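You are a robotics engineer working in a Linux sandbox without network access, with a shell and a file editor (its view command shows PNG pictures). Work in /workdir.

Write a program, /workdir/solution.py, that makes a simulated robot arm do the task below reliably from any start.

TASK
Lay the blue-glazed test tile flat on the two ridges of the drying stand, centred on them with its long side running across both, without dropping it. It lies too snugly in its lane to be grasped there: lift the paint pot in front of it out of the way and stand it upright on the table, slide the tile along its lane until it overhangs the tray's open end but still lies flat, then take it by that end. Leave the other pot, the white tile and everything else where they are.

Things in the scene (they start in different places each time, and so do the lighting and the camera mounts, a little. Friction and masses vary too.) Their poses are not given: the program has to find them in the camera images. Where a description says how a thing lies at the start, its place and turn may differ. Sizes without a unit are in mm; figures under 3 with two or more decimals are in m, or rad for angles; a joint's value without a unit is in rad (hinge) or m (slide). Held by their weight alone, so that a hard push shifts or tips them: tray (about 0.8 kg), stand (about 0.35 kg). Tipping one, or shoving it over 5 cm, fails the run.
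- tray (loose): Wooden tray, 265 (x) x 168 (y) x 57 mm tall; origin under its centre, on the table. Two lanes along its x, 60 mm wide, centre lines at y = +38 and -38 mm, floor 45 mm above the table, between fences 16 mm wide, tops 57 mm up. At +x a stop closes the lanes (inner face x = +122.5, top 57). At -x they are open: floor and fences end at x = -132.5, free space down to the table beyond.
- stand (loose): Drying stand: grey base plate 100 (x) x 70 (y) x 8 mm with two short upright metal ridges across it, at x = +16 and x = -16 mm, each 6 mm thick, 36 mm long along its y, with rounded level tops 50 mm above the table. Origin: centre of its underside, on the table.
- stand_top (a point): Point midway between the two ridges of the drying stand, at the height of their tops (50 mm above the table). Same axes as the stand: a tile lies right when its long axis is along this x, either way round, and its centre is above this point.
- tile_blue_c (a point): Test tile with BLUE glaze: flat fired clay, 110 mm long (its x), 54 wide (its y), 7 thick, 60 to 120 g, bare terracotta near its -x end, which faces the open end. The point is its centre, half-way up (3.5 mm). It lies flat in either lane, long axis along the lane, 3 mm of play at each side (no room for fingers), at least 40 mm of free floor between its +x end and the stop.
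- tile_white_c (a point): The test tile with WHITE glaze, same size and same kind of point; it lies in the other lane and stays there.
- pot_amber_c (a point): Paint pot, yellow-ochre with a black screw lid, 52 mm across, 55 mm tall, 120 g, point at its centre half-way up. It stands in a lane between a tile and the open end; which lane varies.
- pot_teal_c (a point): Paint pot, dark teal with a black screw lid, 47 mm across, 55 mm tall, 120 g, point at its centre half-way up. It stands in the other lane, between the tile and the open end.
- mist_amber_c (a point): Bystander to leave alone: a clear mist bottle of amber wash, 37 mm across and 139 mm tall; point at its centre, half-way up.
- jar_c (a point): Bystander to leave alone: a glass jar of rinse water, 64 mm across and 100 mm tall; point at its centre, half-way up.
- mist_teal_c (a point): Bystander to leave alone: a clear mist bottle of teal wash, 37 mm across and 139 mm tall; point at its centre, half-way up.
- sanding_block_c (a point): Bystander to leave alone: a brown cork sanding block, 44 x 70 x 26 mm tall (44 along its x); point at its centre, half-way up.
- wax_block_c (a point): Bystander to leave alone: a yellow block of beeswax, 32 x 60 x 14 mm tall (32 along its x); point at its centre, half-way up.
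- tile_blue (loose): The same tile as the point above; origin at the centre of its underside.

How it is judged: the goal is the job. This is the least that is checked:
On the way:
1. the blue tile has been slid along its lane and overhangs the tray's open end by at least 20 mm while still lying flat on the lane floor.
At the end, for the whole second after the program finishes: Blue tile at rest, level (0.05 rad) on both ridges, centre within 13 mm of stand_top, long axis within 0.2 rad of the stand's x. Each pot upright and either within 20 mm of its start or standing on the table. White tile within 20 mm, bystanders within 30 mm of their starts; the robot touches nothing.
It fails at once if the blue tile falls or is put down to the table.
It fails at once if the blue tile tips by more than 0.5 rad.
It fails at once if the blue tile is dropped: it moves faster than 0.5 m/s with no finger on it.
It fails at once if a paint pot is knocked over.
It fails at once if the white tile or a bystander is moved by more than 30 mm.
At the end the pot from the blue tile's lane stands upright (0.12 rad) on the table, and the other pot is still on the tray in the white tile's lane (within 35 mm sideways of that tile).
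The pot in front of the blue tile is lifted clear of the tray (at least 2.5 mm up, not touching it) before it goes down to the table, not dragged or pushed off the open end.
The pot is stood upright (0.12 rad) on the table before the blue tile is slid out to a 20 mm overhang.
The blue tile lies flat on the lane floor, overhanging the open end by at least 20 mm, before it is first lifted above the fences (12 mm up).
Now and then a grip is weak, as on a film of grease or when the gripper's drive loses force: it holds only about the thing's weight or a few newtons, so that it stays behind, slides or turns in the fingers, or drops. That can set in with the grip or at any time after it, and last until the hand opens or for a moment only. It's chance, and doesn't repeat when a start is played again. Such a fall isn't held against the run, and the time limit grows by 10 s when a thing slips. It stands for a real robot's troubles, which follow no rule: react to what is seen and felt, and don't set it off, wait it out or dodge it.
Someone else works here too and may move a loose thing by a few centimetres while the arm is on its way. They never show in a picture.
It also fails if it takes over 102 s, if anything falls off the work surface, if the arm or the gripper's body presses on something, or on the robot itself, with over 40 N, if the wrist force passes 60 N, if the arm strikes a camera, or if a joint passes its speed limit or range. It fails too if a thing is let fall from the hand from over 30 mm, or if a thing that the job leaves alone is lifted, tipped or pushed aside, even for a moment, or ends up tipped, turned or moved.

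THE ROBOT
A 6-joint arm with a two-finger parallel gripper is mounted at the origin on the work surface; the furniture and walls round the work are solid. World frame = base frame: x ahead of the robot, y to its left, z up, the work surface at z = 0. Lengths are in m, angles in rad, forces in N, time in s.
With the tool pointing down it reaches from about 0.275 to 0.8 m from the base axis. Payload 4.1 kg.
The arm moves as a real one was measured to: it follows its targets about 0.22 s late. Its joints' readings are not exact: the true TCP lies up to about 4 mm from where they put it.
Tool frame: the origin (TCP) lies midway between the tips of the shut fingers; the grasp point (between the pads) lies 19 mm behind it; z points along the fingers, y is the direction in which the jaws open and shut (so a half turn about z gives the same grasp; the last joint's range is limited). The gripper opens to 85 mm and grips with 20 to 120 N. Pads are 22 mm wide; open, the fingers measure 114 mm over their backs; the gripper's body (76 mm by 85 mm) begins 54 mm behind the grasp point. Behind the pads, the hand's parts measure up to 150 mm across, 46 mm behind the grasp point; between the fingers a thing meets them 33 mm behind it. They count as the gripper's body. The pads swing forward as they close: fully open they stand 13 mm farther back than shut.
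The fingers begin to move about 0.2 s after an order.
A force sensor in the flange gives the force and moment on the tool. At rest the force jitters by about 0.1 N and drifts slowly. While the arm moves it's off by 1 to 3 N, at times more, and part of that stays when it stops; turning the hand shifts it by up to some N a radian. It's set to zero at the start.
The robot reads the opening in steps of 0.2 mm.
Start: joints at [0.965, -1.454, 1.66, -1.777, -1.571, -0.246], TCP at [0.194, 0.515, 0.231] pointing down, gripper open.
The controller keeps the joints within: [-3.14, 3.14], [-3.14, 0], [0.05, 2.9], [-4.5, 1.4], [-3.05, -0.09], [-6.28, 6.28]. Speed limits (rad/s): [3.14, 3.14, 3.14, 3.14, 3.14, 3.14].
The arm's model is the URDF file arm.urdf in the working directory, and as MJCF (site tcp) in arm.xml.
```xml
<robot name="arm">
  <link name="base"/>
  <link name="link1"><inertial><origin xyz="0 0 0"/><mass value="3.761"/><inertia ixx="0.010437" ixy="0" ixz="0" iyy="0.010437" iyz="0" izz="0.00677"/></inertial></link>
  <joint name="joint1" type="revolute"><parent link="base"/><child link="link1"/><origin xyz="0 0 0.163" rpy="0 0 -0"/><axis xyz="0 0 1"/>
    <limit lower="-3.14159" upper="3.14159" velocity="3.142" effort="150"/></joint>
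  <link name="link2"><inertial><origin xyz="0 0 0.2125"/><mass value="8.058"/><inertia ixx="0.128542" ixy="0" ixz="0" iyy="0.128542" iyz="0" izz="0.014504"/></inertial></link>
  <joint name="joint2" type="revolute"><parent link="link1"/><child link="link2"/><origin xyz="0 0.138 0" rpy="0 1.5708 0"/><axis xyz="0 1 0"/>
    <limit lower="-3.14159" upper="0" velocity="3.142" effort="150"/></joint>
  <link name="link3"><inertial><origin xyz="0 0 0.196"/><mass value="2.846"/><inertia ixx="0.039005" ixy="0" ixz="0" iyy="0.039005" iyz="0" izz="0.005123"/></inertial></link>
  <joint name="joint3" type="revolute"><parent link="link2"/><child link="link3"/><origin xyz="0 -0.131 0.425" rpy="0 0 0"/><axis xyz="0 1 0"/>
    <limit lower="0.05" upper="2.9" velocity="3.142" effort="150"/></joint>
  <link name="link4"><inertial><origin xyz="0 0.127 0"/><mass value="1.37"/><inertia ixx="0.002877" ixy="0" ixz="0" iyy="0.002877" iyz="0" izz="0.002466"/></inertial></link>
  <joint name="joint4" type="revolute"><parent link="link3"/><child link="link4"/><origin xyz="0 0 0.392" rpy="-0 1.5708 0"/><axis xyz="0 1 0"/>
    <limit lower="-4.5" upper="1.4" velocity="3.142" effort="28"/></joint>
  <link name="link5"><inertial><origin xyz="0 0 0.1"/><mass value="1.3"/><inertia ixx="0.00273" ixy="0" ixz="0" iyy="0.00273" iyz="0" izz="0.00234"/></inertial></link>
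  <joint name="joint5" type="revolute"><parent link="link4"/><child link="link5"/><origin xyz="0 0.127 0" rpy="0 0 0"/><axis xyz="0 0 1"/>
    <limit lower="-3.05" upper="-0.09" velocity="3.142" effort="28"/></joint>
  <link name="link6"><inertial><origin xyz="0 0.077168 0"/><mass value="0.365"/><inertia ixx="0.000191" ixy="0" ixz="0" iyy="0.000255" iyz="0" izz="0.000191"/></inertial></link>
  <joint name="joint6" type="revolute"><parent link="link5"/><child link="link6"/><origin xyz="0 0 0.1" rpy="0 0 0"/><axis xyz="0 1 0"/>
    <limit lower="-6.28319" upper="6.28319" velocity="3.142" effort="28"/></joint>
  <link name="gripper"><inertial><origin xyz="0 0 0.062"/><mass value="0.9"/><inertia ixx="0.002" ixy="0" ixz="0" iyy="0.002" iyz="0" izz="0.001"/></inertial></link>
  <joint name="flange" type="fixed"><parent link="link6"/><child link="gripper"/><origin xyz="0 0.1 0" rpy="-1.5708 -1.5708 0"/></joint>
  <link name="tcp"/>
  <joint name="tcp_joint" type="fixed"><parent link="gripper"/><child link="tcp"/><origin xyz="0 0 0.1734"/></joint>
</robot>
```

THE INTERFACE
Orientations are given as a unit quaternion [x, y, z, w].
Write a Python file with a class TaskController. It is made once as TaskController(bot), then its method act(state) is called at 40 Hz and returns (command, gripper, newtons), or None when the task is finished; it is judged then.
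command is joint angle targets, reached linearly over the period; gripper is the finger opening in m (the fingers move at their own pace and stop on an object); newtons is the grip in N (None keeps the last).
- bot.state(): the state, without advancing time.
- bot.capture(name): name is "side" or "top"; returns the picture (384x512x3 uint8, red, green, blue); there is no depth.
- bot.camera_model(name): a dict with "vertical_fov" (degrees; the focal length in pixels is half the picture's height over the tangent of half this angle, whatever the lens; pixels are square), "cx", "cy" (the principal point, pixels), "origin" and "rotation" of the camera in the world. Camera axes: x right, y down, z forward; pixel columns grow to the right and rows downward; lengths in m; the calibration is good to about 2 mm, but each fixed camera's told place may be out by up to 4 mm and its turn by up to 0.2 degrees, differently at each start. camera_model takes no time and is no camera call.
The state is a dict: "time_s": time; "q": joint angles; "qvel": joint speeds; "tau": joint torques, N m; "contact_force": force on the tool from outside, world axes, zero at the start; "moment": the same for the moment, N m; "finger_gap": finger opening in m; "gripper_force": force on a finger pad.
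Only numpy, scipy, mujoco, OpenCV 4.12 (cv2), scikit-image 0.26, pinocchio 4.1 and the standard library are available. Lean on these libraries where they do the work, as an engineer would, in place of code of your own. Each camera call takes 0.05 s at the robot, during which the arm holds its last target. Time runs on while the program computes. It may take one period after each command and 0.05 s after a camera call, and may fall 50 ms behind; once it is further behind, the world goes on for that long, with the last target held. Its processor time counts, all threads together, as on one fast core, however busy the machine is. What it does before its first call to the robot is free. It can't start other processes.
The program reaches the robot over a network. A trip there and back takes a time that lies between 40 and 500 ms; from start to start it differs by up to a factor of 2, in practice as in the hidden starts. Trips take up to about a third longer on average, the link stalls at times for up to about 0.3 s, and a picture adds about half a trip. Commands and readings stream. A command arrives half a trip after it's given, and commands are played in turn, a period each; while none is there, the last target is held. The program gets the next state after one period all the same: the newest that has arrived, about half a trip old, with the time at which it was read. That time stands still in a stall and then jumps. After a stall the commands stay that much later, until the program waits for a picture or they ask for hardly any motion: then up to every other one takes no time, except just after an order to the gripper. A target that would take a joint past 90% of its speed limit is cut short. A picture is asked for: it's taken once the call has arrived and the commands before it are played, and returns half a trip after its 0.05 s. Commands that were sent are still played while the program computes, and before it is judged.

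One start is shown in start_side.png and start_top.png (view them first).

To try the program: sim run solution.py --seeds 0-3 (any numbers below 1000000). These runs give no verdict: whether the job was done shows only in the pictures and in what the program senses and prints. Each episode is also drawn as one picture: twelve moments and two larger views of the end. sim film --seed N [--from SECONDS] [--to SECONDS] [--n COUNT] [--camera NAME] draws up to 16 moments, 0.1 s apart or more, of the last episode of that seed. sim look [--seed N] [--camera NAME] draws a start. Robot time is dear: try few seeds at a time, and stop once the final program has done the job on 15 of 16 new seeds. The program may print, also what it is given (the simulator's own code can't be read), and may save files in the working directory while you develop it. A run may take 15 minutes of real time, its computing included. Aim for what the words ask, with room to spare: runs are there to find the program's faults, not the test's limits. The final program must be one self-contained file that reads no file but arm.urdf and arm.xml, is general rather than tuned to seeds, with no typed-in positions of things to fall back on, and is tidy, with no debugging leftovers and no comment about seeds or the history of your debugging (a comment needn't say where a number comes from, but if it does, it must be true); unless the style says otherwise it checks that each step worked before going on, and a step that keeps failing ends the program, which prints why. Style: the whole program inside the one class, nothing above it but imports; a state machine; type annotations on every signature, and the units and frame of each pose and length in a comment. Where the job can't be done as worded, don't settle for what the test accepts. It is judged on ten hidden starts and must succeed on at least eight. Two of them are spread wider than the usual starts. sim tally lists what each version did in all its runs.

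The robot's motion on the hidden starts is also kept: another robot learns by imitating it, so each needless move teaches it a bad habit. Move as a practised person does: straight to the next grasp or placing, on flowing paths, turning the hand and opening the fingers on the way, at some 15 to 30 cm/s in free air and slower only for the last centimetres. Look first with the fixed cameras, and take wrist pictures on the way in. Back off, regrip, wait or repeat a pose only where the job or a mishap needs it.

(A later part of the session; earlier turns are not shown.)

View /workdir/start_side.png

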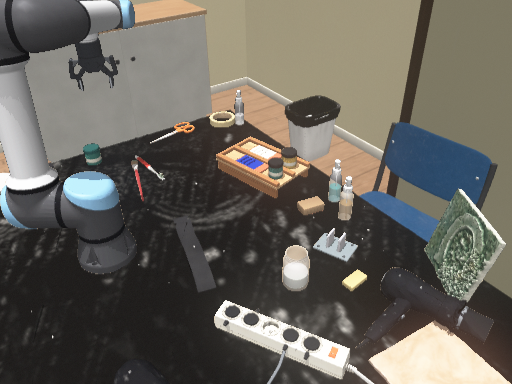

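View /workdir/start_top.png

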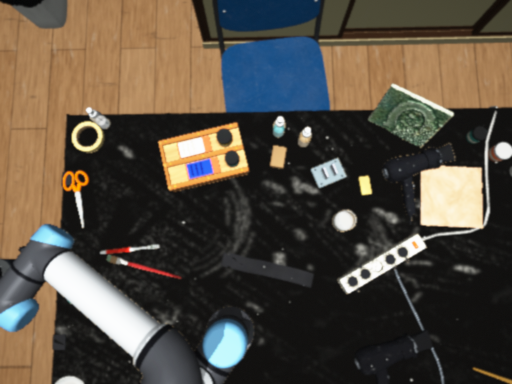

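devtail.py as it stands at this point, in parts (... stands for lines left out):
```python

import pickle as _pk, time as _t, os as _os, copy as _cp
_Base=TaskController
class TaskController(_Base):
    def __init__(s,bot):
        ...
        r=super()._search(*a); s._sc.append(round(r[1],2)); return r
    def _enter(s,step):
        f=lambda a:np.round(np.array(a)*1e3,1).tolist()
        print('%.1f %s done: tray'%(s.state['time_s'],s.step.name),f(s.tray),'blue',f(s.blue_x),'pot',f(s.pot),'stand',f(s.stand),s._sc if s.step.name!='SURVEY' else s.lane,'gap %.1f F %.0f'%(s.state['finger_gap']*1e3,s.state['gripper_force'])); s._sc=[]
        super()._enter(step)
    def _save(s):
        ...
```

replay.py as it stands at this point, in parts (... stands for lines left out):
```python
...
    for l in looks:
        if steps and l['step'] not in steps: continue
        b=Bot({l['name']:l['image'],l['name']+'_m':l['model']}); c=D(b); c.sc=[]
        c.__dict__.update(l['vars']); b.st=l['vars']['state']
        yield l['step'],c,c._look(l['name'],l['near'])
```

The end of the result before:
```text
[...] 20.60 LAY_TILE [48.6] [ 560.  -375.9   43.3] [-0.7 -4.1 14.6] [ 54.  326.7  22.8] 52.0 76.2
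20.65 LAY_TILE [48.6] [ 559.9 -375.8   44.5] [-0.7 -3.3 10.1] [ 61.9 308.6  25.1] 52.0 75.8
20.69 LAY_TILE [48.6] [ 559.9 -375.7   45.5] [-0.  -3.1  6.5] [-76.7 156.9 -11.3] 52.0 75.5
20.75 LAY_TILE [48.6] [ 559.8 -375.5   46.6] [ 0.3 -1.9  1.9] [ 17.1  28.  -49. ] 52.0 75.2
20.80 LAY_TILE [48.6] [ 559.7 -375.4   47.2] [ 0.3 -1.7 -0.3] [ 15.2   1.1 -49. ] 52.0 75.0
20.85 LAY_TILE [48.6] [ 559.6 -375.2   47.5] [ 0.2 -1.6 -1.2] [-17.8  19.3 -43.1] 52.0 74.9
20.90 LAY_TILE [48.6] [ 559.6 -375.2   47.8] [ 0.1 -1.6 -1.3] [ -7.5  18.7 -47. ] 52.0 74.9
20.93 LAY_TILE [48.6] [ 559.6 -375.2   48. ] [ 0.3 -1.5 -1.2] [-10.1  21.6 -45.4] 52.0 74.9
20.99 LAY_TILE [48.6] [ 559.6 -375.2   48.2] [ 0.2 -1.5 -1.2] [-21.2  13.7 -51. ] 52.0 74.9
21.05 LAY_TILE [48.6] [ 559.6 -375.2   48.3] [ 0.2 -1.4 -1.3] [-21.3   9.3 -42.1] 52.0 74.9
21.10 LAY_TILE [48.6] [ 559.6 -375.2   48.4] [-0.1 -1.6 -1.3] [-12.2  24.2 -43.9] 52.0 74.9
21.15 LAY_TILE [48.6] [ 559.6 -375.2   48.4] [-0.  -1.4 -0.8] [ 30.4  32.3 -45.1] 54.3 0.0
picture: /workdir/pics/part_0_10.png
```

```bash
cd /workdir; cp solution.py v1.py; mkdir -p logs1; mv logs/* logs1/; cat > solution.py <<'E'
from collections import Counter, deque
from collections.abc import Callable, Generator, Sequence
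from enum import Enum, auto
from functools import partial
from itertools import product
from typing import Any, NamedTuple

import cv2
import mujoco
import numpy as np
from scipy.ndimage import convolve1d, map_coordinates
from scipy.optimize import approx_fprime, least_squares
from scipy.spatial.transform import Rotation


class TaskController:
    """Moves the pot aside, slides the blue tile out of its lane and lays it on the drying stand.

    Things are found by fitting drawn 3-D models to the pictures: with both cameras at the start,
    then with the side camera, which the arm does not block, before each grasp, push and placing.

    Lengths are in m, angles in rad, forces in N, times in s. Kinds of pose:
      hand pose    [x, y, z, yaw], world frame: the TCP, pointing down, its jaws opening along yaw
      planar pose  [x, y, yaw], world frame: the origin and the x axis of a thing
    """

    class Step(Enum):
        """States of the machine. Each is run by the method of its name, which returns the next."""
        SURVEY = auto()
        GRASP_POT = auto()
        MOVE_POT = auto()
        SLIDE_TILE = auto()
        GRASP_TILE = auto()
        LIFT_TILE = auto()
        CARRY_TILE = auto()
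        LAY_TILE = auto()
        CHECK_TILE = auto()
        FIND_POT = auto()  # this and the next two are reached only after a mishap
        FIND_TILE = auto()
        RETAKE_TILE = auto()
        DONE = auto()

    class GiveUp(Exception):
        """The job cannot be carried on; the message says why."""

    class Tray(NamedTuple):
        """The tray and what is on it. A thing that has left the tray is None."""
        pose: np.ndarray  # planar pose
        lane: float  # m, tray frame: y of the blue tile's lane
        blue: np.ndarray | None  # m, tray frame: [x, y] of the blue tile's centre
        white: np.ndarray  # m, tray frame: the same for the white tile
        pot: np.ndarray | None  # m, tray frame: the same for the pot in the blue tile's lane
        other_pot: np.ndarray  # m, tray frame: the same for the pot in the white tile's lane
        paints: tuple[str, str] = ("amber", "teal")  # of pot and other_pot

    class Solid(NamedTuple):
        """A convex prism, with the paint of its top and of its sides."""
        corners: np.ndarray  # m: bottom ring, then top ring, both anticlockwise seen from above
        top: str
        side: str

    class View(NamedTuple):
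        """A picture and what is needed to compare a model with it."""
        image: np.ndarray
        eye: np.ndarray  # m, world frame: where the camera is
        camera: np.ndarray  # 3x4 projection from the world frame (m) to pixels
        clear: np.ndarray  # mask of the pixels that cannot be the robot's hand

    Model = Callable[[np.ndarray], list[Solid]]  # parameters -> solids (world frame), far to near
    Window = tuple[slice, slice]  # rows and columns of a picture
    Leg = tuple[np.ndarray, float]  # hand pose to pass through, speed on the way there (m/s)
    Run = Generator[None, None, Step]  # a step: yields once a period
    Motion = Generator[None, None, bool]  # part of a step: yields once a period, returns success

    # Sizes of the things, m.
    FLOOR_Z = 0.045  # tray frame
    OPEN_END_X = -0.1325  # tray frame
    STOP_X = 0.1225  # tray frame
    LANE_Y = 0.038  # tray frame
    RIDGE_X, RIDGE_Z = 0.016, 0.050  # stand frame
    TILE_HALF_LENGTH, TILE_THICKNESS = 0.055, 0.007
    GLAZE_X, GLAZE_Y = (-0.031, 0.054), (-0.026, 0.026)  # tile frame
    POT_RADIUS = {"amber": 0.0245, "teal": 0.022}  # of the lids as they are drawn

    # Distances of the job, m.
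    OVERHANG = 0.040  # of the tile past the open end, which leaves its centre 15 mm inside
    LEAST_OVERHANG = 0.032  # with less, the pads would reach past the tile's end
    PAD_TO_TRAY = 0.021  # from the open end to the middle of the pads
    FINGER_BACK = 0.008  # from the TCP to the back of a shut fingertip
    POT_GRIP_Z = 0.015  # TCP above the pot's underside
    TILE_GRIP_Z = -0.011  # TCP above the tile's underside
    PUSH_Z = 0.0475  # TCP, world frame: between the lane floor and the tile's top
    HOVER_Z = 0.115  # TCP, world frame: clears the pots on the tray
    CARRY_Z = 0.175  # TCP, world frame: clears the mist bottles
    OFF_CENTRE = 0.009  # most that is accepted between the centres of tile and stand
    OPEN = 0.085  # finger opening
    EMPTY_GAP = 0.038  # a smaller opening means that nothing is held

    LIGHT_GRIP_N, FIRM_GRIP_N = 20.0, 60.0
    TOUCH_N = 7.0  # rise of the upward wrist force that ends a descent
    BUMP_N = 14.0  # change of the wrist force that ends any move
    LEVEL = 0.11  # rad: a held tile that sags less counts as level

    PERIOD = 0.025  # s
    FAST, BRISK, SLOW = 0.28, 0.15, 0.03  # m/s: in free air, near things, just before contact
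    TURN_RATE = 1.7  # rad/s
    SMOOTHING = 15  # periods over which corners, starts and stops are rounded
    MAX_TRIES = 5  # of any one step

    # The table grid, world frame: rows along x, columns along y, from a corner (m) in cells (m).
    GRID_CORNER, GRID_CELL, GRID_SHAPE = np.array([0.0, -0.8]), 0.0025, (340, 640)
    CIRCLE = np.array([(np.cos(angle), np.sin(angle), 0.0) for angle in np.arange(16) * np.pi / 8])
    OVERSAMPLE = 3
    SEEN, CLEARLY_SEEN = 0.50, 0.66  # correlations between a model and the picture
    PAINTS = {  # red, green, blue; the table comes first, as the background
        "table": (30, 30, 30), "leg": (120, 75, 50),
        "floor": (250, 235, 170), "floor side": (190, 160, 110),
        "fence": (225, 150, 85), "fence side": (150, 95, 60),
        "clay": (240, 145, 95), "clay side": (160, 90, 65),
        "blue": (40, 70, 215), "white": (250, 250, 250),
        "lid": (58, 58, 58), "lid side": (38, 38, 38), "label": (190, 190, 180),
        "amber": (165, 135, 70), "teal": (55, 100, 90),
        "plate": (175, 190, 205), "plate side": (60, 65, 70),
        "ridge": (220, 220, 225), "ridge side": (185, 185, 190),
    }

    # What is known of the scene; the steps fill it in.
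    tray: Tray
    stand: np.ndarray  # planar pose
    room: np.ndarray  # m: distance from each cell of the table grid to the nearest clutter
    tile: np.ndarray  # planar pose of the blue tile where it last lay flat
    tile_z: float  # m, world frame: the height of its underside there
    grasp: np.ndarray  # hand pose in which it was taken from there

    def __init__(self, bot: Any) -> None:
        cv2.setNumThreads(1)
        self.arm = mujoco.MjModel.from_xml_path("arm.xml")
        self.arm_data = mujoco.MjData(self.arm)
        self.paint_index = {name: index for index, name in enumerate(self.PAINTS)}
        self.palette = np.array(list(self.PAINTS.values()), np.uint8)

        self.bot = bot
        self.state: dict[str, Any] = bot.state()
        self.joints = np.array(self.state["q"], float)  # last joint targets
        self.target = self._hand_pose()  # commanded hand pose
        self.opening, self.grip = self.OPEN, self.LIGHT_GRIP_N
        self.faltered = False  # whether the present grip has lost its force at any time
        self.push_z = self.PUSH_Z
        self.side_error: dict[str, np.ndarray] = {}  # m, world frame: as seen from the side less true

        self.step = self.Step.SURVEY
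        self.run = self._survey()
        self.tries = Counter([self.step])
        self.trouble = ""

    # ---------------------------------------------------------------- the state machine

    def act(self, state: dict[str, Any]) -> tuple[np.ndarray, float, float] | None:
        """Advances the present step by one period and returns the order for the robot."""
        self.state = state
        try:
            while self.step is not self.Step.DONE:
                try:
                    next(self.run)
                except StopIteration as end:
                    self._enter(end.value)
                else:
                    self.joints = self._solve_joints(self.target)
                    return self.joints, self.opening, self.grip
        except self.GiveUp as reason:
            print(f"Gave up in {self.step.name}: {reason}.")
        return None

    def _enter(self, step: Step) -> None:
        self.step = step
        self.tries[step] += 1
        if self.tries[step] > self.MAX_TRIES:
            raise self.GiveUp(f"{self.MAX_TRIES} tries were not enough; in the last, {self.trouble}")
        if step is not self.Step.DONE:
            self.run = getattr(self, "_" + step.name.lower())()

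    def _mishap(self, trouble: str, step: Step) -> Step:
        """Reports what went wrong and passes on the step that deals with it."""
        self.trouble = trouble
        print(f"{self.state['time_s']:.1f} s, {self.step.name}: {trouble}.")
        return step

    def _survey(self) -> Run:
        """Finds the tray, what is on it, the stand and the free parts of the table."""
        top, side = self._look("top"), self._look("side")
        if not (self._survey_tray(top, side) and self._survey_stand(top, side)):
            yield
            return self._mishap("the tray or the stand is not seen", self.Step.SURVEY)
        return self.Step.GRASP_POT

    def _grasp_pot(self) -> Run:
        """Takes the pot from above, with the jaws along the lane and so away from the other pot."""
        yield from self._travel(self._over_tray(*self.tray.pot, self.HOVER_Z), self.OPEN)
        view = self._look("side", "tray")
        if not (self._track_tray(view) and self._track_on_tray(view, "pot") > self.SEEN):
            return self._mishap("the pot is not seen in its lane", self.Step.FIND_POT)
        trouble = yield from self._take(self._over_tray(*self.tray.pot, self.FLOOR_Z + self.POT_GRIP_Z),
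                                        self.LIGHT_GRIP_N)
        return self._mishap(trouble, self.Step.GRASP_POT) if trouble else self.Step.MOVE_POT

    def _move_pot(self) -> Run:
        """Lifts the pot over the fences, or over the other pot, and stands it beside the tray."""
        spot = self._free_spot()
        lift_z = self.target[2] + (0.075 if spot[1] * self.tray.lane < 0 else 0.045)
        down = self._over_tray(*spot, self.POT_GRIP_Z)
        yield from self._move([(self._at(self.target, lift_z), self.BRISK), (self._at(down, lift_z), self.FAST),
                               *self._way_down(down, self.SLOW)], self.TOUCH_N, holding=True)
        yield from self._settle()
        if not self._holding():
            return self._mishap("the pot slipped out of the fingers", self.Step.FIND_POT)
        yield from self._release()
        if np.linalg.norm((self.target - down)[:3]) > 0.005:
            return self._mishap("the pot touched down early", self.Step.FIND_POT)
        self.tray = self.tray._replace(pot=None)
        return self.Step.SLIDE_TILE

    def _slide_tile(self) -> Run:
        """Puts the shut fingertips down behind the tile and pushes it out over the open end."""
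        yield from self._travel(self._at(self._push_start(), 0.09), 0.0)
        view = self._look("side", "tray")
        if not (self._track_tray(view) and self._track_on_tray(view, "blue") > self.SEEN):
            return self._mishap("the blue tile is not seen in its lane", self.Step.FIND_TILE)
        centre_x = self.OPEN_END_X - self.OVERHANG + self.TILE_HALF_LENGTH  # m, tray frame
        end = self._over_tray(centre_x + self.TILE_HALF_LENGTH + self.FINGER_BACK, self.tray.lane, self.push_z)
        if not (yield from self._move([*self._way_down(self._push_start(), self.SLOW), (end, 0.11)], self.TOUCH_N)):
            if self.target[2] < self.push_z + 0.003:
                self.push_z += 0.002
            return self._mishap("the fingertips met something", self.Step.SLIDE_TILE)
        self.tray = self.tray._replace(blue=np.array([centre_x, self.tray.lane]))
        return self.Step.GRASP_TILE

    def _grasp_tile(self) -> Run:
        """Checks the overhang, then takes the overhanging end by its long edges."""
        pad_x, lane = self.OPEN_END_X - self.PAD_TO_TRAY, self.tray.lane  # m, tray frame
        yield from self._travel(self._over_tray(pad_x, lane, self.HOVER_Z, across=True), self.OPEN)
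        view = self._look("side", "tray")
        if not (self._track_tray(view) and self._track_on_tray(view, "blue", 0.15) > self.SEEN):
            return self._mishap("the blue tile is not seen in its lane", self.Step.FIND_TILE)
        overhang = self.OPEN_END_X - self.tray.blue[0] + self.TILE_HALF_LENGTH
        if overhang < self.LEAST_OVERHANG:
            if overhang < 0.0:
                self.push_z -= 0.002
            return self._mishap(f"the tile overhangs by {overhang * 1e3:.0f} mm only", self.Step.SLIDE_TILE)
        centre = self._to_world(self.tray.pose, [self.tray.blue[0], lane, 0.0])
        self.tile, self.tile_z = np.r_[centre[:2], self.tray.pose[2]], self.FLOOR_Z
        self.grasp = self._over_tray(pad_x, lane, self.FLOOR_Z + self.TILE_GRIP_Z, across=True)
        trouble = yield from self._take(self.grasp, self.FIRM_GRIP_N)
        return self._mishap(trouble, self.Step.GRASP_TILE) if trouble else self.Step.LIFT_TILE

    def _lift_tile(self) -> Run:
        """Raises the tile a little, and puts it back for a new grip unless it comes up level."""
        yield from self._move([(self._at(self.grasp, self.grasp[2] + 0.022), 0.08)], self.BUMP_N)
        yield from self._settle(0.008)
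        sag = self._sag(self._look("side", "tray"))
        if not self._holding():
            return self._mishap("the tile stayed behind", self.Step.FIND_TILE)
        if sag > self.LEVEL or not self._pressing():
            self.grip = self.LIGHT_GRIP_N
            yield from self._move([(self.grasp, self.SLOW)], self.BUMP_N)
            yield from self._settle()
            return self._mishap(f"the grip is weak and the tile sags by {sag:.2f} rad", self.Step.FIND_TILE)
        return self.Step.CARRY_TILE

    def _carry_tile(self) -> Run:
        """Carries the tile over the bystanders to above the stand."""
        above = self._laying_pose()
        arrived = yield from self._move([(self._at(self.target, self.CARRY_Z), 0.24),
                                         (self._at(above, self.CARRY_Z), self.FAST),
                                         (self._at(above, self.HOVER_Z), 0.2)], self.BUMP_N, holding=True)
        if not self._holding():
            return self._mishap("the tile slipped out of the fingers", self.Step.FIND_TILE)
        if not arrived:
            return self._mishap("the hand met something", self.Step.CARRY_TILE)
        return self.Step.LAY_TILE

    def _lay_tile(self) -> Run:
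        """Looks at the stand and the tile once more, lowers the tile onto the ridges and lets go."""
        yield from self._settle(0.015)
        view = self._look("side", "stand")
        if not self._track_stand(view):
            return self._mishap("the stand is not seen", self.Step.LAY_TILE)
        sag, goal = self._sag(view), self._laying_pose()
        self.grip = self.LIGHT_GRIP_N
        if sag > self.LEVEL or self.faltered:
            print(f"The tile has slipped and sags by {sag:.2f} rad; levelling it on the far ridge.")
            yield from self._move(self._levelling_arc(goal, sag), self.BUMP_N, holding=True)
        else:
            yield from self._move(self._way_down(goal, self.SLOW), self.TOUCH_N, holding=True)
        yield from self._settle()
        if not self._holding():
            return self._mishap("the tile slipped out of the fingers", self.Step.FIND_TILE)
        if self.target[2] > goal[2] + 0.012:
            self.faltered = True
            yield from self._move([(self._at(self.target, self.HOVER_Z), self.BRISK)], self.BUMP_N)
            return self._mishap("the tile touched down early", self.Step.LAY_TILE)
        yield from self._release()
        self.tile, self.tile_z = self._centred_tile(), self.RIDGE_Z
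        return self.Step.CHECK_TILE

    def _check_tile(self) -> Run:
        """Withdraws the hand and checks that the tile lies centred on the stand."""
        yield from self._withdraw()
        if not self._track_loose_tile(self._look("side", "stand"), 0.03):
            return self._mishap("the tile is not seen on the stand", self.Step.FIND_TILE)
        error = self.tile - self._centred_tile()
        offset = np.linalg.norm(error[:2])
        if offset > self.OFF_CENTRE or abs(error[2]) > 0.14:
            return self._mishap(f"the tile lies {offset * 1e3:.0f} mm and {error[2]:.2f} rad off",
                                self.Step.RETAKE_TILE)
        print(f"The tile lies on the stand, {offset * 1e3:.1f} mm and {abs(error[2]):.3f} rad off.")
        return self.Step.DONE

    def _find_pot(self) -> Run:
        """Looks for the pot in its lane and on the table under the hand."""
        yield from self._withdraw()
        view = self._look("side", "tray")
        self._track_tray(view)
        known = self.tray
        if self._track_on_tray(view, "pot", 0.08) > self.CLEARLY_SEEN:
            return self.Step.GRASP_POT
        self.tray = known._replace(pot=None)
        _, score = self._search(view, lambda xy: self._pot_solids(*xy, 0.0, known.paints[0]),
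                                self.target[:2], (0.06, 0.06))
        if score > self.SEEN or self._track_on_tray(view, "blue") > self.CLEARLY_SEEN:
            return self.Step.SLIDE_TILE
        raise self.GiveUp("the pot is not seen standing in its lane or on the table")

    def _find_tile(self) -> Run:
        """Looks for the blue tile in its lane, on the stand and on the table."""
        yield from self._withdraw()
        view = self._look("side", "tray")
        if self._track_tray(view) and self._track_on_tray(view, "blue", 0.15) > self.CLEARLY_SEEN:
            return self.Step.GRASP_TILE
        view = self._look("side", "stand")
        self.tile, self.tile_z = self._centred_tile(), self.RIDGE_Z
        if self._track_loose_tile(view, 0.02):
            return self.Step.CHECK_TILE
        if self._find_tile_on_table(view) or self._find_tile_on_table(self._look("top")):
            return self.Step.RETAKE_TILE
        raise self.GiveUp("the tile is not seen lying flat, glaze up, in its lane, on the stand or on the table")

    def _retake_tile(self) -> Run:
        """Takes the tile by its long edges where it lies, on the stand or on the table."""
        self.grasp = self._loose_grasp()
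        yield from self._travel(self._at(self.grasp, self.HOVER_Z), self.OPEN, self.CARRY_Z)
        trouble = yield from self._take(self.grasp, self.FIRM_GRIP_N)
        return self._mishap(trouble, self.Step.FIND_TILE) if trouble else self.Step.LIFT_TILE

    # ---------------------------------------------------------------- where to go

    @staticmethod
    def _to_world(pose: np.ndarray, points: Any) -> np.ndarray:
        """Points (m, 3-D) given in the frame of a planar pose, in the world frame."""
        cos, sin = np.cos(pose[2]), np.sin(pose[2])
        return np.asarray(points) @ [[cos, sin, 0], [-sin, cos, 0], [0, 0, 1]] + [pose[0], pose[1], 0]

    @staticmethod
    def _from_world(pose: np.ndarray, point: np.ndarray) -> np.ndarray:
        """[x, y] (m) of a point of the world frame in the frame of a planar pose."""
        cos, sin = np.cos(pose[2]), np.sin(pose[2])
        return (point[:2] - pose[:2]) @ [[cos, -sin], [sin, cos]]

    @staticmethod
    def _nearest_turn(yaw: float, reference: float) -> float:
        """The yaw, give or take half turns, that is nearest to the reference."""
        return yaw + np.pi * np.round((reference - yaw) / np.pi)

    @staticmethod
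    def _at(pose: np.ndarray, z: float) -> np.ndarray:
        """A hand pose moved to the height z (m, world frame)."""
        return np.array([pose[0], pose[1], z, pose[3]])

    def _over_tray(self, x: float, y: float, z: float, across: bool = False) -> np.ndarray:
        """Hand pose at a point (m, tray frame), with the jaws along the lanes or across them."""
        # Of two equal quarter turns, the one towards the middle of the last joint's range is taken.
        reference = self.target[3] + np.copysign(0.1, self.joints[5])
        yaw = self._nearest_turn(self.tray.pose[2] + across * np.pi / 2, reference)
        return np.r_[self._to_world(self.tray.pose, [x, y, z]), yaw]

    def _push_start(self) -> np.ndarray:
        """Hand pose with the fingertips between the tile and the stop."""
        rear_x = self.tray.blue[0] + self.TILE_HALF_LENGTH  # m, tray frame
        return self._over_tray(min(rear_x + 0.024, (rear_x + self.STOP_X) / 2), self.tray.lane, self.push_z)

    def _room_at(self, points: np.ndarray) -> np.ndarray:
        """Distance (m) from points on the table (m, world frame) to the nearest clutter."""
        cells = np.rint((points[:, :2] - self.GRID_CORNER) / self.GRID_CELL).astype(int)
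        return self.room[tuple(np.clip(cells, 0, np.array(self.GRID_SHAPE) - 1).T)]

    def _free_spot(self) -> np.ndarray:
        """The nearest place beside the tray with room for pot and fingers: [x, y], m, tray frame."""
        spots = np.array(list(product(np.arange(-0.10, 0.125, 0.01),
                                      (-0.17, -0.155, -0.14, 0.14, 0.155, 0.17), [0.0])))
        room = np.min([self._room_at(self._to_world(self.tray.pose, spots + [along, 0, 0]))
                       for along in (-0.035, 0.0, 0.035)], axis=0)
        radius = np.linalg.norm(self._to_world(self.tray.pose, spots), axis=1)
        usable = (room > 0.032) & (radius > 0.29) & (radius < 0.77)
        if not usable.any():
            raise self.GiveUp("there is no free place for the pot beside the tray")
        cost = np.linalg.norm(spots[:, :2] - self.tray.pot, axis=1) + 6.0 * np.maximum(0.055 - room, 0.0)
        return spots[np.argmin(np.where(usable, cost, np.inf)), :2]

    def _loose_grasp(self) -> np.ndarray:
        """Hand pose for taking the tile from the stand or the table, where the fingers have room."""
        along = 0.0  # m, tile frame
        if self.tile_z == 0.0:
            room = {x: self._room_at(self._to_world(self.tile, [[x, -0.05, 0], [x, 0.05, 0]])).min()
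                    for x in (0.0, -0.02, 0.02, -0.035, 0.035)}
            along = max(room, key=lambda x: min(room[x], 0.035))
            if room[along] < 0.01 or not 0.28 < np.linalg.norm(self.tile[:2]) < 0.79:
                raise self.GiveUp("the tile lies where the fingers cannot get at it")
        z = max(self.tile_z + self.TILE_GRIP_Z, -0.0015)  # half open, the fingertips end short of the TCP
        return np.r_[self._to_world(self.tile, [along, 0, z]),
                     self._nearest_turn(self.tile[2] + np.pi / 2, self.target[3])]

    def _centred_tile(self) -> np.ndarray:
        """Planar pose of the tile lying right on the stand, turned as little as need be."""
        return np.r_[self.stand[:2], self._nearest_turn(self.stand[2], self.tile[2])]

    def _laying_pose(self) -> np.ndarray:
        """Hand pose that puts the held tile on the middle of the ridges."""
        goal = self._centred_tile()
        tcp = np.r_[self._from_world(self.tile, self.grasp), self.grasp[2] - self.tile_z + self.RIDGE_Z]
        return np.r_[self._to_world(goal, tcp), self.grasp[3] + goal[2] - self.tile[2]]

    def _way_down(self, goal: np.ndarray, last_speed: float) -> list[Leg]:
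        """Legs down to a hand pose, lined up 45 mm above it, the last 12 mm at last_speed (m/s)."""
        lined_up_z = max(goal[2] + 0.045, self.target[2] - 0.02)
        return [(self._at(goal, lined_up_z), self.BRISK), (self._at(goal, goal[2] + 0.012), self.BRISK),
                (goal, last_speed)]

    def _levelling_arc(self, goal: np.ndarray, sag: float) -> list[Leg]:
        """Legs that swing the hand down round the far ridge, which levers a sagging tile level."""
        tile = self._centred_tile()
        pad_x = self._from_world(tile, goal)[0]  # m, tile frame
        radius = self.RIDGE_X + abs(pad_x)
        ahead = -np.copysign(1.0, pad_x) * np.array([np.cos(tile[2]), np.sin(tile[2]), 0.0, 0.0])
        arc = [goal + ahead * radius * (1 - np.cos(angle)) + [0, 0, 1.15 * radius * np.sin(angle), 0]
               for angle in np.linspace(min(sag + 0.3, np.pi / 2), 0.0, 12)]
        return [(self._at(arc[0], self.target[2]), self.BRISK), (arc[0], 0.08),
                *((pose, 0.02 if pose[2] < goal[2] + 0.012 else 0.05) for pose in arc[1:])]

    # ---------------------------------------------------------------- arm and hand

    def _tool_frame(self, joints: np.ndarray) -> tuple[np.ndarray, np.ndarray]:
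        """Position (m) and rotation matrix of the TCP in the world frame."""
        self.arm_data.qpos[:] = joints
        mujoco.mj_kinematics(self.arm, self.arm_data)
        site = self.arm_data.site("tcp")
        return site.xpos.copy(), site.xmat.reshape(3, 3).copy()

    def _hand_pose(self, near_yaw: float = 0.0) -> np.ndarray:
        """Hand pose from the newest joint readings, its yaw within a half turn of near_yaw."""
        position, rotation = self._tool_frame(self.state["q"])
        turn = np.angle(complex(*rotation[:2, 1]) * np.exp(-1j * near_yaw))
        return np.r_[position, near_yaw + turn]

    def _solve_joints(self, pose: np.ndarray) -> np.ndarray:
        """Joint angles for a hand pose, by damped Newton steps from the last targets."""
        cos, sin = np.cos(pose[3]), np.sin(pose[3])
        wanted = np.array([[-sin, cos, 0], [cos, sin, 0], [0, 0, -1]])
        joints, jacobian = self.joints.copy(), np.zeros((6, 6))
        for _ in range(2):
            position, rotation = self._tool_frame(joints)
            mujoco.mj_comPos(self.arm, self.arm_data)
            mujoco.mj_jacSite(self.arm, self.arm_data, jacobian[:3], jacobian[3:], self.arm.site("tcp").id)
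            error = np.r_[pose[:3] - position, Rotation.from_matrix(wanted @ rotation.T).as_rotvec()]
            joints += np.linalg.solve(jacobian.T @ jacobian + 1e-4 * np.eye(6), jacobian.T @ error)
        return joints

    def _path(self, legs: Sequence[Leg]) -> np.ndarray:
        """One hand pose per period along the legs, with corners, start and stop rounded."""
        poses = np.array([self.target] + [pose for pose, _ in legs])
        changes = np.diff(poses, axis=0)
        durations = np.maximum(np.linalg.norm(changes[:, :3], axis=1) / [speed for _, speed in legs],
                               np.abs(changes[:, 3]) / self.TURN_RATE)
        knots = np.r_[0.0, np.cumsum(durations)]
        if knots[-1] < 1e-3:
            return poses[-1:]
        lead = self.SMOOTHING // 2 * self.PERIOD
        times = np.arange(self.PERIOD - lead, knots[-1] + lead + self.PERIOD, self.PERIOD)
        path = np.column_stack([np.interp(times, knots, values) for values in poses.T])
        window = np.hamming(self.SMOOTHING)
        return convolve1d(path, window / window.sum(), axis=0, mode="nearest")

    def _move(self, legs: Sequence[Leg], lift_limit: float, holding: bool = False,
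              opening: float | None = None) -> Motion:
        """Follows the legs; stops short on a bump, an upward force over lift_limit (N) or a lost load.

        An opening (m) is ordered as soon as the fingertips are above the fences and what they left.
        """
        forces = deque([self.state["contact_force"]], maxlen=round(0.5 / self.PERIOD))
        for self.target in self._path(legs):
            if opening is not None and self.target[2] > 0.08:
                self.opening = opening
            yield
            changes = self.state["contact_force"] - np.array(forces)
            forces.append(self.state["contact_force"])
            self.faltered |= holding and not self._pressing()
            if changes[:, 2].max() > lift_limit or np.linalg.norm(changes[0, :2]) > self.BUMP_N:
                # The target runs ahead of the arm, so it is taken back to where the contact began.
                for self.target in np.linspace(self.target, self._hand_pose(self.target[3]), 4)[1:]:
                    yield
                return False
            if holding and not self._holding():
                return False
        return True

    def _travel(self, goal: np.ndarray, opening: float, clear_z: float = HOVER_Z) -> Motion:
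        """Goes to a hand pose, crossing at clear_z (m, world frame) and setting the opening (m)."""
        legs = [(goal, self.FAST)]
        if np.linalg.norm((goal - self.target)[:2]) > 0.015 or abs(goal[3] - self.target[3]) > 0.2:
            if goal[2] < clear_z:
                legs.insert(0, (self._at(goal, clear_z), self.FAST))
            if self.target[2] < clear_z:
                top = self._at(self.target, clear_z)
                if self.opening == 0.0:  # after a push: rise away from the tile, not along its edge
                    top[:3] += self._to_world(np.r_[0.0, 0.0, self.tray.pose[2]], [0.012, 0.0, 0.0])
                legs.insert(0, (top, self.FAST))
        if not (yield from self._move(legs, self.BUMP_N, opening=opening)):
            raise self.GiveUp("the hand met something on its way")
        return True

    def _withdraw(self) -> Motion:
        """Opens the fingers and raises them clear of whatever they are beside."""
        if self.opening < self.OPEN:
            yield from self._release()
        yield from self._move([(self._at(self.target, max(self.target[2], 0.14)), 0.22)], self.BUMP_N)
        return (yield from self._settle(0.03))

    def _until(self, condition: Callable[[], bool], timeout: float) -> Motion:
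        """Holds the targets until the condition is met, for at most the timeout (s)."""
        for _ in range(round(timeout / self.PERIOD)):
            if condition():
                return True
            yield
        return False

    def _settle(self, tolerance: float = 0.0015) -> Motion:
        """Lets the arm catch up with its target, to within the tolerance (m)."""
        return (yield from self._until(
            lambda: np.linalg.norm((self._hand_pose() - self.target)[:3]) < tolerance, 0.8))

    def _holding(self) -> bool:
        return self.state["finger_gap"] > self.EMPTY_GAP

    def _pressing(self) -> bool:
        return self.state["gripper_force"] > 0.7 * self.grip

    def _take(self, grasp: np.ndarray, grip: float) -> Generator[None, None, str]:
        """Goes down to a hand pose and grips (N). Returns what went wrong, if anything did."""
        if not (yield from self._move(self._way_down(grasp, 0.06), self.TOUCH_N)):
            return "the fingers met something on the way down"
        self.opening, self.grip, self.faltered = 0.0, grip, False
        yield from self._until(lambda: self._pressing() or not self._holding(), 1.5)
        if self._pressing() and self._holding() and self.state["finger_gap"] < 0.06:
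            return ""
        yield from self._release()
        return "the grip is empty, weak or askew"

    def _release(self) -> Motion:
        """Opens the fingers until they have come away from what they held."""
        self.opening, free = self.OPEN, min(self.state["finger_gap"] + 0.003, self.OPEN - 0.002)
        if not (yield from self._until(lambda: self.state["finger_gap"] > free, 3.0)):
            raise self.GiveUp("the fingers do not open")
        return True

    # ---------------------------------------------------------------- models of the things

    def _box(self, x: tuple[float, float], y: tuple[float, float], z: tuple[float, float],
             top: str, side: str) -> Solid:
        """A box between the given limits (m)."""
        ring = ((x[0], y[0]), (x[1], y[0]), (x[1], y[1]), (x[0], y[1]))
        return self.Solid(np.array([(*corner, height) for height in z for corner in ring]), top, side)

    def _placed(self, solids: list[Solid], pose: np.ndarray) -> list[Solid]:
        """Solids given in the frame of a planar pose, in the world frame."""
        corners = self._to_world(pose, np.vstack([solid.corners for solid in solids]))
        ends = np.cumsum([len(solid.corners) for solid in solids])
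        return [self.Solid(corners[end - len(solid.corners):end], solid.top, solid.side)
                for solid, end in zip(solids, ends)]

    def _tile_solids(self, x: float, y: float, z: float, glaze: str) -> list[Solid]:
        """A tile lying along x, with the centre of its underside at the given point (m)."""
        half, top = self.TILE_HALF_LENGTH, z + self.TILE_THICKNESS
        return [self._box((x - half, x + half), (y - 0.027, y + 0.027), (z, top), "clay", "clay side"),
                self._box((x + self.GLAZE_X[0], x + self.GLAZE_X[1]), (y + self.GLAZE_Y[0], y + self.GLAZE_Y[1]),
                          (top, top), glaze, glaze)]

    def _pot_solids(self, x: float, y: float, z: float, paint: str) -> list[Solid]:
        """An upright pot, with the centre of its underside at the given point (m)."""
        lid = self.POT_RADIUS[paint] * self.CIRCLE + [x, y, z]
        body = (self.POT_RADIUS[paint] - 0.001) * self.CIRCLE + [x, y, z]
        bands = ((body, 0.001, 0.011, paint, paint), (body, 0.011, 0.026, "label", "label"),
                 (body, 0.026, 0.044, paint, paint), (lid, 0.044, 0.054, "lid", "lid side"))
        return [self.Solid(np.vstack([ring + [0, 0, low], ring + [0, 0, high]]), top, side)
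                for ring, low, high, top, side in bands]

    def _tray_solids(self, view: View, tray: Tray) -> list[Solid]:
        """The tray and what is on it, in the world frame. The sizes are in m, in the tray frame."""
        floor, length, width = self.FLOOR_Z, (self.OPEN_END_X, -self.OPEN_END_X), (-0.084, 0.084)
        solids = [self._box((-0.128, 0.128), (y - 0.006, y + 0.006), (0.0, 0.037), "leg", "leg")
                  for y in (-0.074, 0.074)]
        solids += [self._box(length, width, (0.037, floor), "floor", "floor side"),
                   self._box((self.STOP_X, length[1]), width, (floor, 0.057), "fence", "fence side")]
        rows = {y: [self._box((length[0], self.STOP_X), (y - 0.008, y + 0.008), (floor, 0.057), "fence", "fence side")]
                for y in (-0.076, 0.0, 0.076)}
        for y, tile, glaze, pot, paint in ((tray.lane, tray.blue, "blue", tray.pot, tray.paints[0]),
                                           (-tray.lane, tray.white, "white", tray.other_pot, tray.paints[1])):
            rows[y] = self._tile_solids(*tile, floor, glaze)
            if pot is not None:
                rows[y] += self._pot_solids(*pot, floor, paint)
        eye_y = self._from_world(tray.pose, view.eye)[1]
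        for y in sorted(rows, key=lambda row_y: -abs(row_y - eye_y)):
            solids += rows[y]
        return self._placed(solids, tray.pose)

    def _tray_model(self, view: View, field: str) -> Model:
        """The tray as last known, with one of its fields as the parameters."""
        return lambda values: self._tray_solids(view, self.tray._replace(**{field: values}))

    def _stand_solids(self, view: View, pose: np.ndarray) -> list[Solid]:
        """The stand at a planar pose, in the world frame. The sizes are in m, in the stand frame."""
        near_x = np.copysign(self.RIDGE_X, self._from_world(pose, view.eye)[0])
        plate = self._box((-0.05, 0.05), (-0.035, 0.035), (0.0, 0.008), "plate", "plate side")
        ridges = [self._box((x - 0.003, x + 0.003), (-0.018, 0.018), (0.008, 0.049), "ridge", "ridge side")
                  for x in (-near_x, near_x)]
        return self._placed([plate] + ridges, pose)

    # ---------------------------------------------------------------- comparing models with pictures

    def _look(self, name: str, near: str | None = None) -> View:
        """Takes a picture. `near` names the thing by which the side camera's place is corrected."""
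        image, model = self.bot.capture(name), self.bot.camera_model(name)
        self.state = self.bot.state()
        eye = np.array(model["origin"], float)
        if near:
            eye[:2] -= self.side_error[near]
        focal = image.shape[0] / 2 / np.tan(np.radians(model["vertical_fov"]) / 2)
        lens = np.array([[focal, 0, model["cx"]], [0, focal, model["cy"]], [0, 0, 1]])
        turn = Rotation.from_quat(model["rotation"]).as_matrix().T
        camera = lens @ np.c_[turn, -turn @ eye]

        # The hand is grey and lies within two boxes (m, from the TCP, x along the jaws' travel).
        x, y, z, yaw = self._hand_pose()
        spread = self.state["finger_gap"] / 2 + 0.024
        boxes = [self._box((-spread, spread), (-0.018, 0.018), (z, z + 0.06), "", ""),
                 self._box((-0.078, 0.078), (-0.045, 0.045), (z + 0.045, z + 0.3), "", "")]
        outline = np.zeros(image.shape[:2], np.uint8)
        for box in self._placed(boxes, np.array([x, y, yaw])):
            pixels = np.rint(self._project(camera, box.corners)).astype(np.int32)
            cv2.fillConvexPoly(outline, cv2.convexHull(pixels), 1)
        clear = outline == 0
        clear[~clear] = np.ptp(image[~clear], axis=1) > 35
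        return self.View(image, eye, camera, clear)

    @staticmethod
    def _project(camera: np.ndarray, points: np.ndarray) -> np.ndarray:
        """Pixels [column, row] of points (m, world frame)."""
        rays = points @ camera[:, :3].T + camera[:, 3]
        return rays[..., :2] / rays[..., 2:]

    def _window(self, view: View, solids: list[Solid], margin: int) -> Window:
        """The part of the picture round the solids, with a margin in pixels."""
        pixels = self._project(view.camera, np.vstack([solid.corners for solid in solids]))
        size = np.array(view.image.shape[1::-1])
        low = np.clip(np.floor(pixels.min(axis=0)) - margin, 0, size - 4).astype(int)
        high = np.clip(np.ceil(pixels.max(axis=0)) + margin + 1, low + 4, size).astype(int)
        return slice(low[1], high[1]), slice(low[0], high[0])

    def _draw(self, view: View, solids: list[Solid], window: Window, colours: np.ndarray,
              resampling: int = cv2.INTER_AREA) -> np.ndarray:
        """Paints the solids, in their order, as the camera sees them in the window."""
        rows, columns = window
        size, scale = (columns.stop - columns.start, rows.stop - rows.start), self.OVERSAMPLE
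        canvas = np.empty((size[1] * scale, size[0] * scale, *colours.shape[1:]), np.uint8)
        paints = dict(zip(self.PAINTS, colours.tolist()))
        cv2.rectangle(canvas, (0, 0), canvas.shape[1::-1], paints["table"], cv2.FILLED)
        pixels = self._project(view.camera, np.vstack([solid.corners for solid in solids]))
        pixels = np.rint(((pixels - [columns.start, rows.start] + 0.5) * scale - 0.5) * 16).astype(np.int32)
        for solid in solids:
            corners, pixels = pixels[:len(solid.corners)], pixels[len(solid.corners):]
            cv2.fillConvexPoly(canvas, cv2.convexHull(corners), paints[solid.side], shift=4)
            cv2.fillConvexPoly(canvas, corners[len(corners) // 2:], paints[solid.top], shift=4)
        return cv2.resize(canvas, size, interpolation=resampling)

    def _silhouette(self, view: View, solids: list[Solid], window: Window, grow: int) -> np.ndarray:
        """Mask of the solids in the window, grown by some pixels."""
        mask = self._draw(view, solids, window, np.minimum(np.arange(len(self.PAINTS)), 1))
        return cv2.dilate(mask, np.ones((2 * grow + 1, 2 * grow + 1)))

    @staticmethod
    def _moving(model: Model, values: np.ndarray) -> list[Solid]:
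        """Those solids of a model that its parameters move; the rest are only their surroundings."""
        return [solid for solid, moved in zip(model(values), model(values + 1e-9))
                if not np.array_equal(solid.corners, moved.corners)]

    @staticmethod
    def _without_shadows(image: np.ndarray) -> np.ndarray:
        """Log colours with half their brightness taken out, on which shadows have little effect."""
        logs = np.log(image.astype(np.float32) + 20.0)
        return cv2.transform(logs, np.eye(3) - 1 / 6)

    def _search(self, view: View, model: Model, guess: np.ndarray,
                spans: tuple[float, float]) -> tuple[np.ndarray, float]:
        """Shifts the model's x and y by up to the spans (m) to where it matches the picture best.

        Returns the parameters and the correlation there.
        """
        thing = self._moving(model, guess)
        rows, columns = window = self._window(view, thing, 2)
        slope = approx_fprime(guess, lambda values: self._project(
            view.camera, self._moving(model, values)[0].corners.mean(axis=0)), 1e-4)[:, :2]
        grid = np.meshgrid(*(np.linspace(-span, span, 2 * round(span / 0.002) + 1) for span in spans))
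        offsets = np.column_stack([axis.ravel() for axis in grid])
        shifts = offsets @ slope.T
        margin = int(np.abs(shifts).max()) + 2
        padded = cv2.copyMakeBorder(view.image, margin, margin, margin, margin, cv2.BORDER_REPLICATE)
        area = padded[rows.start:rows.stop + 2 * margin, columns.start:columns.stop + 2 * margin]
        template = self._draw(view, model(guess), window, self.palette)
        scores = cv2.matchTemplate(self._without_shadows(area), self._without_shadows(template),
                                   cv2.TM_CCOEFF_NORMED, mask=self._silhouette(view, thing, window, 1))
        scores = map_coordinates(np.nan_to_num(scores, posinf=0.0, neginf=0.0), (shifts + margin).T[::-1], order=1)
        best = guess.copy()
        best[:2] += offsets[np.argmax(scores)]
        return best, float(scores.max())

    def _refine(self, view: View, model: Model, guess: np.ndarray, steps: np.ndarray, blur: float) -> np.ndarray:
        """Fits the parameters to the picture, blurred by some pixels. Steps are about half a pixel."""
        thing = self._moving(model, guess)
        window = self._window(view, thing, 4)
        image = view.image[window]
        used = (self._silhouette(view, thing, window, 3) > 0) & view.clear[window]
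        if used.sum() < 30:
            return guess

        # The paints are taken from the picture, and a smooth gain stands for the shadows.
        paints = self._draw(view, model(guess), window, np.arange(len(self.PAINTS)), cv2.INTER_NEAREST_EXACT)
        colours = self.palette.copy()
        for paint in np.flatnonzero(np.bincount(paints[used]) > 12):
            colours[paint] = np.median(image[used & (paints == paint)], axis=0)

        def drawn(change: np.ndarray) -> np.ndarray:
            picture = self._draw(view, model(guess + change * steps), window, colours)
            return cv2.GaussianBlur(picture.astype(np.float32), (0, 0), blur)

        seen, first = cv2.GaussianBlur(image.astype(np.float32), (0, 0), blur), drawn(0 * steps)
        overlap, power = (cv2.GaussianBlur((first * other).sum(axis=2) * used, (0, 0), 2.5) + 300.0
                          for other in (seen, first))
        gain = np.clip(overlap / power, 0.45, 1.8)[used, None]

        def residual(change: np.ndarray) -> np.ndarray:
            return (gain * drawn(change)[used] - seen[used]).ravel().astype(float)

        fit = least_squares(residual, 0 * steps, lambda change: approx_fprime(change, residual, 1.0),
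                            loss="soft_l1", f_scale=15.0, x_scale=3.0, max_nfev=5, ftol=3e-3)
        return guess + fit.x * steps

    def _locate(self, view: View, model: Model, guess: np.ndarray, spans: tuple[float, float],
                turn_step: float | None = None) -> tuple[np.ndarray, float]:
        """Finds a model's [x, y] (m), and its yaw too if a step (rad) is given, within the spans (m).

        Returns the parameters, or the guess if the thing is not seen, and the correlation.
        """
        steps = np.array([0.0015, 0.0015] + ([turn_step] if turn_step else []))
        values, score = self._search(view, model, guess, spans)
        if turn_step and (score < self.CLEARLY_SEEN or np.linalg.norm((values - guess)[:2]) > 0.012):
            turned = [self._search(view, model, guess + [0, 0, turn * turn_step], spans)
                      for turn in (-18, -12, -6, 6, 12, 18)]
            values, score = max([(values, score), *turned], key=lambda match: match[1])
        if score < self.SEEN:
            return guess, score
        for blur in (1.1, 0.7):
            values = self._refine(view, model, values, steps, blur)
        return values, score

    # ---------------------------------------------------------------- finding the things

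    def _track_tray(self, view: View, span: float = 0.06) -> bool:
        """Updates the tray's pose, looking up to `span` (m) from where it was."""
        pose, score = self._locate(view, self._tray_model(view, "pose"), self.tray.pose, (span, span), 0.015)
        self.tray = self.tray._replace(pose=pose)
        return score > self.SEEN

    def _track_on_tray(self, view: View, field: str, span: float = 0.05) -> float:
        """Updates a tile or a pot, looking up to `span` (m) along its lane. Returns the correlation."""
        place, score = self._locate(view, self._tray_model(view, field), getattr(self.tray, field), (span, 0.004))
        self.tray = self.tray._replace(**{field: place})
        return score

    def _track_stand(self, view: View, span: float = 0.07) -> bool:
        """Updates the stand's pose, looking up to `span` (m) from where it was."""
        self.stand, score = self._locate(view, partial(self._stand_solids, view), self.stand, (span, span), 0.03)
        return score > self.SEEN

    def _track_loose_tile(self, view: View, span: float) -> bool:
        """Updates the pose of the tile lying flat at tile_z, looking up to `span` (m) from where it was."""
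        stand, tile = self._stand_solids(view, self.stand), self._tile_solids(0.0, 0.0, self.tile_z, "blue")
        self.tile, score = self._locate(view, lambda pose: stand + self._placed(tile, pose),
                                        self.tile, (span, span), 0.03)
        return score > self.CLEARLY_SEEN

    def _find_tile_on_table(self, view: View) -> bool:
        """Looks all over the table for the tile lying flat with its glaze up."""
        tile = self._tile_solids(0.0, 0.0, 0.0, "blue")
        matches = [self._search(view, partial(self._placed, tile), patch + [0, 0, flip], (0.02, 0.02))
                   for patch in self._glaze_patches(view, 0.0)[:2] for flip in (0.0, np.pi)]
        if not matches:
            return False
        self.tile, self.tile_z = max(matches, key=lambda match: match[1])[0], 0.0
        return self._track_loose_tile(view, 0.004)

    @staticmethod
    def _glazed(image: np.ndarray) -> np.ndarray:
        """Mask of the pixels with the hue of the blue glaze."""
        red, green, blue = np.moveaxis(image.astype(np.int16), 2, 0)
        return (blue - red > 40) & (green - red < 0.36 * (blue - red))

    def _sag(self, view: View) -> float:
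        """The angle (rad) by which the held tile hangs down, judged by where its glaze shows."""
        hand = self._hand_pose(self.grasp[3])
        frame = np.r_[hand[:2], self.tile[2] + hand[3] - self.grasp[3]]  # planar pose at the pads
        pad_x = self._from_world(self.tile, self.grasp)[0]  # m, tile frame
        pivot_z = hand[2] + self.tile_z - self.grasp[2] + self.TILE_THICKNESS / 2  # m, world frame
        glaze = self._tile_solids(-pad_x, 0.0, -self.TILE_THICKNESS / 2, "blue")[1]
        angles = np.arange(0.0, 1.5, 0.05)
        poses = [self._placed([glaze._replace(corners=Rotation.from_euler("y", -np.copysign(angle, pad_x))
                                              .apply(glaze.corners) + [0, 0, pivot_z])], frame) for angle in angles]
        window = self._window(view, sum(poses, []), 3)
        evidence = np.where(self._glazed(view.image[window]), 1.0, -1.0 * view.clear[window])
        evidence = cv2.copyMakeBorder(evidence.astype(np.float32), 2, 2, 2, 2, cv2.BORDER_CONSTANT)
        scores = np.array([cv2.matchTemplate(evidence, self._silhouette(view, pose, window, 0).astype(np.float32),
                                             cv2.TM_CCORR).max() for pose in poses])
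        if scores.max() < 12:  # the glaze faces away from the camera
            return np.pi / 2
        return float(angles[np.argmax(scores > 0.95 * scores.max())])

    def _table_map(self, view: View, z: float) -> np.ndarray:
        """The picture laid out on the table grid, true for things at the height z (m)."""
        cell_to_world = np.array([[0, self.GRID_CELL, self.GRID_CORNER[0]],
                                  [self.GRID_CELL, 0, self.GRID_CORNER[1]], [0, 0, z], [0, 0, 1]])
        return cv2.warpPerspective(view.image, view.camera @ cell_to_world, self.GRID_SHAPE[::-1],
                                   flags=cv2.INTER_LINEAR | cv2.WARP_INVERSE_MAP,
                                   borderValue=(255, 255, 255)).astype(np.int16)

    def _rectangles(self, masks: Sequence[np.ndarray], length: float, width: float) -> list[np.ndarray]:
        """Planar poses of the blobs in table-grid masks that are about this size (m), best first."""
        found = []
        for mask in masks:
            mask = cv2.morphologyEx(mask.astype(np.uint8), cv2.MORPH_OPEN, np.ones((3, 3)))
            for contour in cv2.findContours(mask, cv2.RETR_EXTERNAL, cv2.CHAIN_APPROX_SIMPLE)[0]:
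                points = (contour[:, 0, ::-1] * self.GRID_CELL + self.GRID_CORNER).astype(np.float32)
                centre, sides, degrees = cv2.minAreaRect(points)
                misfit = (abs(max(sides) / length - 1) + abs(min(sides) / width - 1)
                          + abs(cv2.contourArea(points) / (length * width) - 1))
                if misfit < 1.0:
                    found.append((misfit, np.r_[centre, np.radians(degrees + 90 * (sides[0] < sides[1]))]))
        return [pose for _, pose in sorted(found, key=lambda entry: entry[0])]

    def _glaze_patches(self, view: View, z: float) -> list[np.ndarray]:
        """Planar poses of what may be the glaze of the blue tile lying at the height z (m)."""
        return self._rectangles([self._glazed(self._table_map(view, z + self.TILE_THICKNESS))], 0.083, 0.050)

    def _fuse(self, name: str, views: Sequence[View], poses: Sequence[np.ndarray]) -> np.ndarray:
        """Joins a thing's planar poses from the top and the side camera, and notes the latter's error.

        Each camera is trusted across its line of sight only, and less the farther away it is.
        """
        rays = [np.r_[pose[:2], self.FLOOR_Z] - view.eye for view, pose in zip(views, poses)]
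        weights = [(np.eye(3) - np.outer(ray, ray) / (ray @ ray))[:2, :2] / (ray @ ray) for ray in rays]
        centre = np.linalg.solve(sum(weights), sum(weight @ pose[:2] for weight, pose in zip(weights, poses)))
        self.side_error[name] = poses[1][:2] - centre
        return np.r_[centre, (poses[0][2] + poses[1][2]) / 2]

    def _survey_tray(self, top: View, side: View) -> bool:
        """Finds the tray from the blue glaze, then the tiles and pots on it."""
        tile_x, pot_x = 0.0, -0.09  # m, tray frame: the middles of the stretches that are searched
        matches = []
        for patch, flip, lane in product(self._glaze_patches(top, self.FLOOR_Z)[:2], (0.0, np.pi),
                                         (-self.LANE_Y, self.LANE_Y)):
            frame = patch + [0.0, 0.0, flip]
            origin = self._to_world(frame, [-tile_x - np.mean(self.GLAZE_X), -lane, 0.0])
            self.tray = self.Tray(np.r_[origin[:2], frame[2]], lane, *np.array(
                [[tile_x, lane], [tile_x, -lane], [pot_x, lane], [pot_x, -lane]]))
            pose, score = self._search(top, self._tray_model(top, "pose"), self.tray.pose, (0.035, 0.035))
            matches.append((self.tray._replace(pose=pose), score))
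        if not matches:
            return False
        self.tray = max(matches, key=lambda match: match[1])[0]
        scores = [self._track_on_tray(top, field) for field in ("blue", "white", "pot", "other_pot")]
        if min(scores) < self.SEEN or not self._track_tray(top, 0.01):
            return False
        for field in ("blue", "pot"):
            self._track_on_tray(top, field, 0.004)
        from_top = self.tray.pose
        self._map_room(top)

        if not self._track_tray(side, 0.025):
            return False
        redness = []
        for pot in (self.tray.pot, self.tray.other_pot):
            pixel = self._project(side.camera, self._to_world(self.tray.pose, [*pot, self.FLOOR_Z + 0.022]))
            redness.append(cv2.getRectSubPix(side.image, (7, 5), pixel.tolist()).mean(axis=(0, 1)) @ [1, 0, -1])
        self.tray = self.tray._replace(pose=self._fuse("tray", (top, side), (from_top, self.tray.pose)),
                                       paints=("amber", "teal") if redness[0] > redness[1] else ("teal", "amber"))
        return True

    def _map_room(self, top: View) -> None:
        """Maps the distance to whatever is brighter or more colourful than the table, bar the tray."""
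        solids = self._tray_solids(top, self.tray)
        window = self._window(top, solids, 4)
        image = top.image.copy()
        image[window][self._silhouette(top, solids, window, 3) > 0] = self.PAINTS["table"]
        red, green, blue = np.moveaxis(self._table_map(top._replace(image=image), 0.0), 2, 0)
        brightest, darkest = np.maximum.reduce([red, green, blue]), np.minimum.reduce([red, green, blue])
        clutter = ((brightest > 135) | (brightest - darkest > 40)).astype(np.uint8)
        clutter = cv2.morphologyEx(clutter, cv2.MORPH_OPEN, np.ones((3, 3)))
        self.room = cv2.distanceTransform(1 - clutter, cv2.DIST_L2, 5) * self.GRID_CELL

    def _survey_stand(self, top: View, side: View) -> bool:
        """Finds the stand as a grey rectangle from above that also looks like it from the side."""
        red, _, blue = np.moveaxis(self._table_map(top, 0.008), 2, 0)
        grey = (blue - red > -15) & (blue - red < 70)
        for self.stand in self._rectangles([grey & (blue > level) for level in (80, 105, 130, 160)], 0.098, 0.068)[:8]:
            if self._track_stand(top, 0.012):
                from_top = self.stand
                if self._track_stand(side, 0.025) and abs(self.stand[2] - from_top[2]) < 0.08:
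                    self.stand = self._fuse("stand", (top, side), (from_top, self.stand))
                    return True
        return False
E
python - <<'E'
s=open('devtail.py').read()
s=s.replace("""f(s.tray),'blue',f(s.blue_x),'pot',f(s.pot),'stand',f(s.stand),s._sc if s.step.name!='SURVEY' else s.lane""","""f(s.tray.pose),'blue',f(s.tray.blue),'pot',f(s.tray.pot if s.tray.pot is not None else 0),'stand',f(s.stand),s._sc if s.step.name!='SURVEY' else s.tray.lane""")
s=s.replace("""    def _enter(""","""    def _sag(s,v):
        r=super()._sag(v); s._sc.append('sag %.2f'%r); return r
    def _enter(""")
s=s.replace("_Base=TaskController","_Base=TaskController; _Base.Tray.__reduce__=lambda t:(tuple,(tuple(t),))")
open('devtail.py','w').write(s)
s=open('replay.py').read()
s=s.replace("b.st=l['vars']['state']","b.st=l['vars']['state']\n        if hasattr(c,'tray'): c.tray=T.Tray(*c.tray)")
open('replay.py','w').write(s)
E
cat > t4.py <<'E'
from off import *
for i in range(16):
    c=D(Bot(load(i))); c.sc=[]; t=time.process_time()
    try: next(c.run); print('FAIL')
    except StopIteration: pass
    t=time.process_time()-t; y=c.tray
    print(i,'%.2fs'%t,y.pose*1e3,np.r_[y.blue,y.white,y.pot,y.other_pot]*1e3,y.paints[0],c.stand*1e3,c.side_error['tray']*1e3,c.side_error['stand']*1e3,c._free_spot()*1e3,min(c.sc[4:]),len(c.sc))
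E
OMP_NUM_THREADS=1 python t4.py
```

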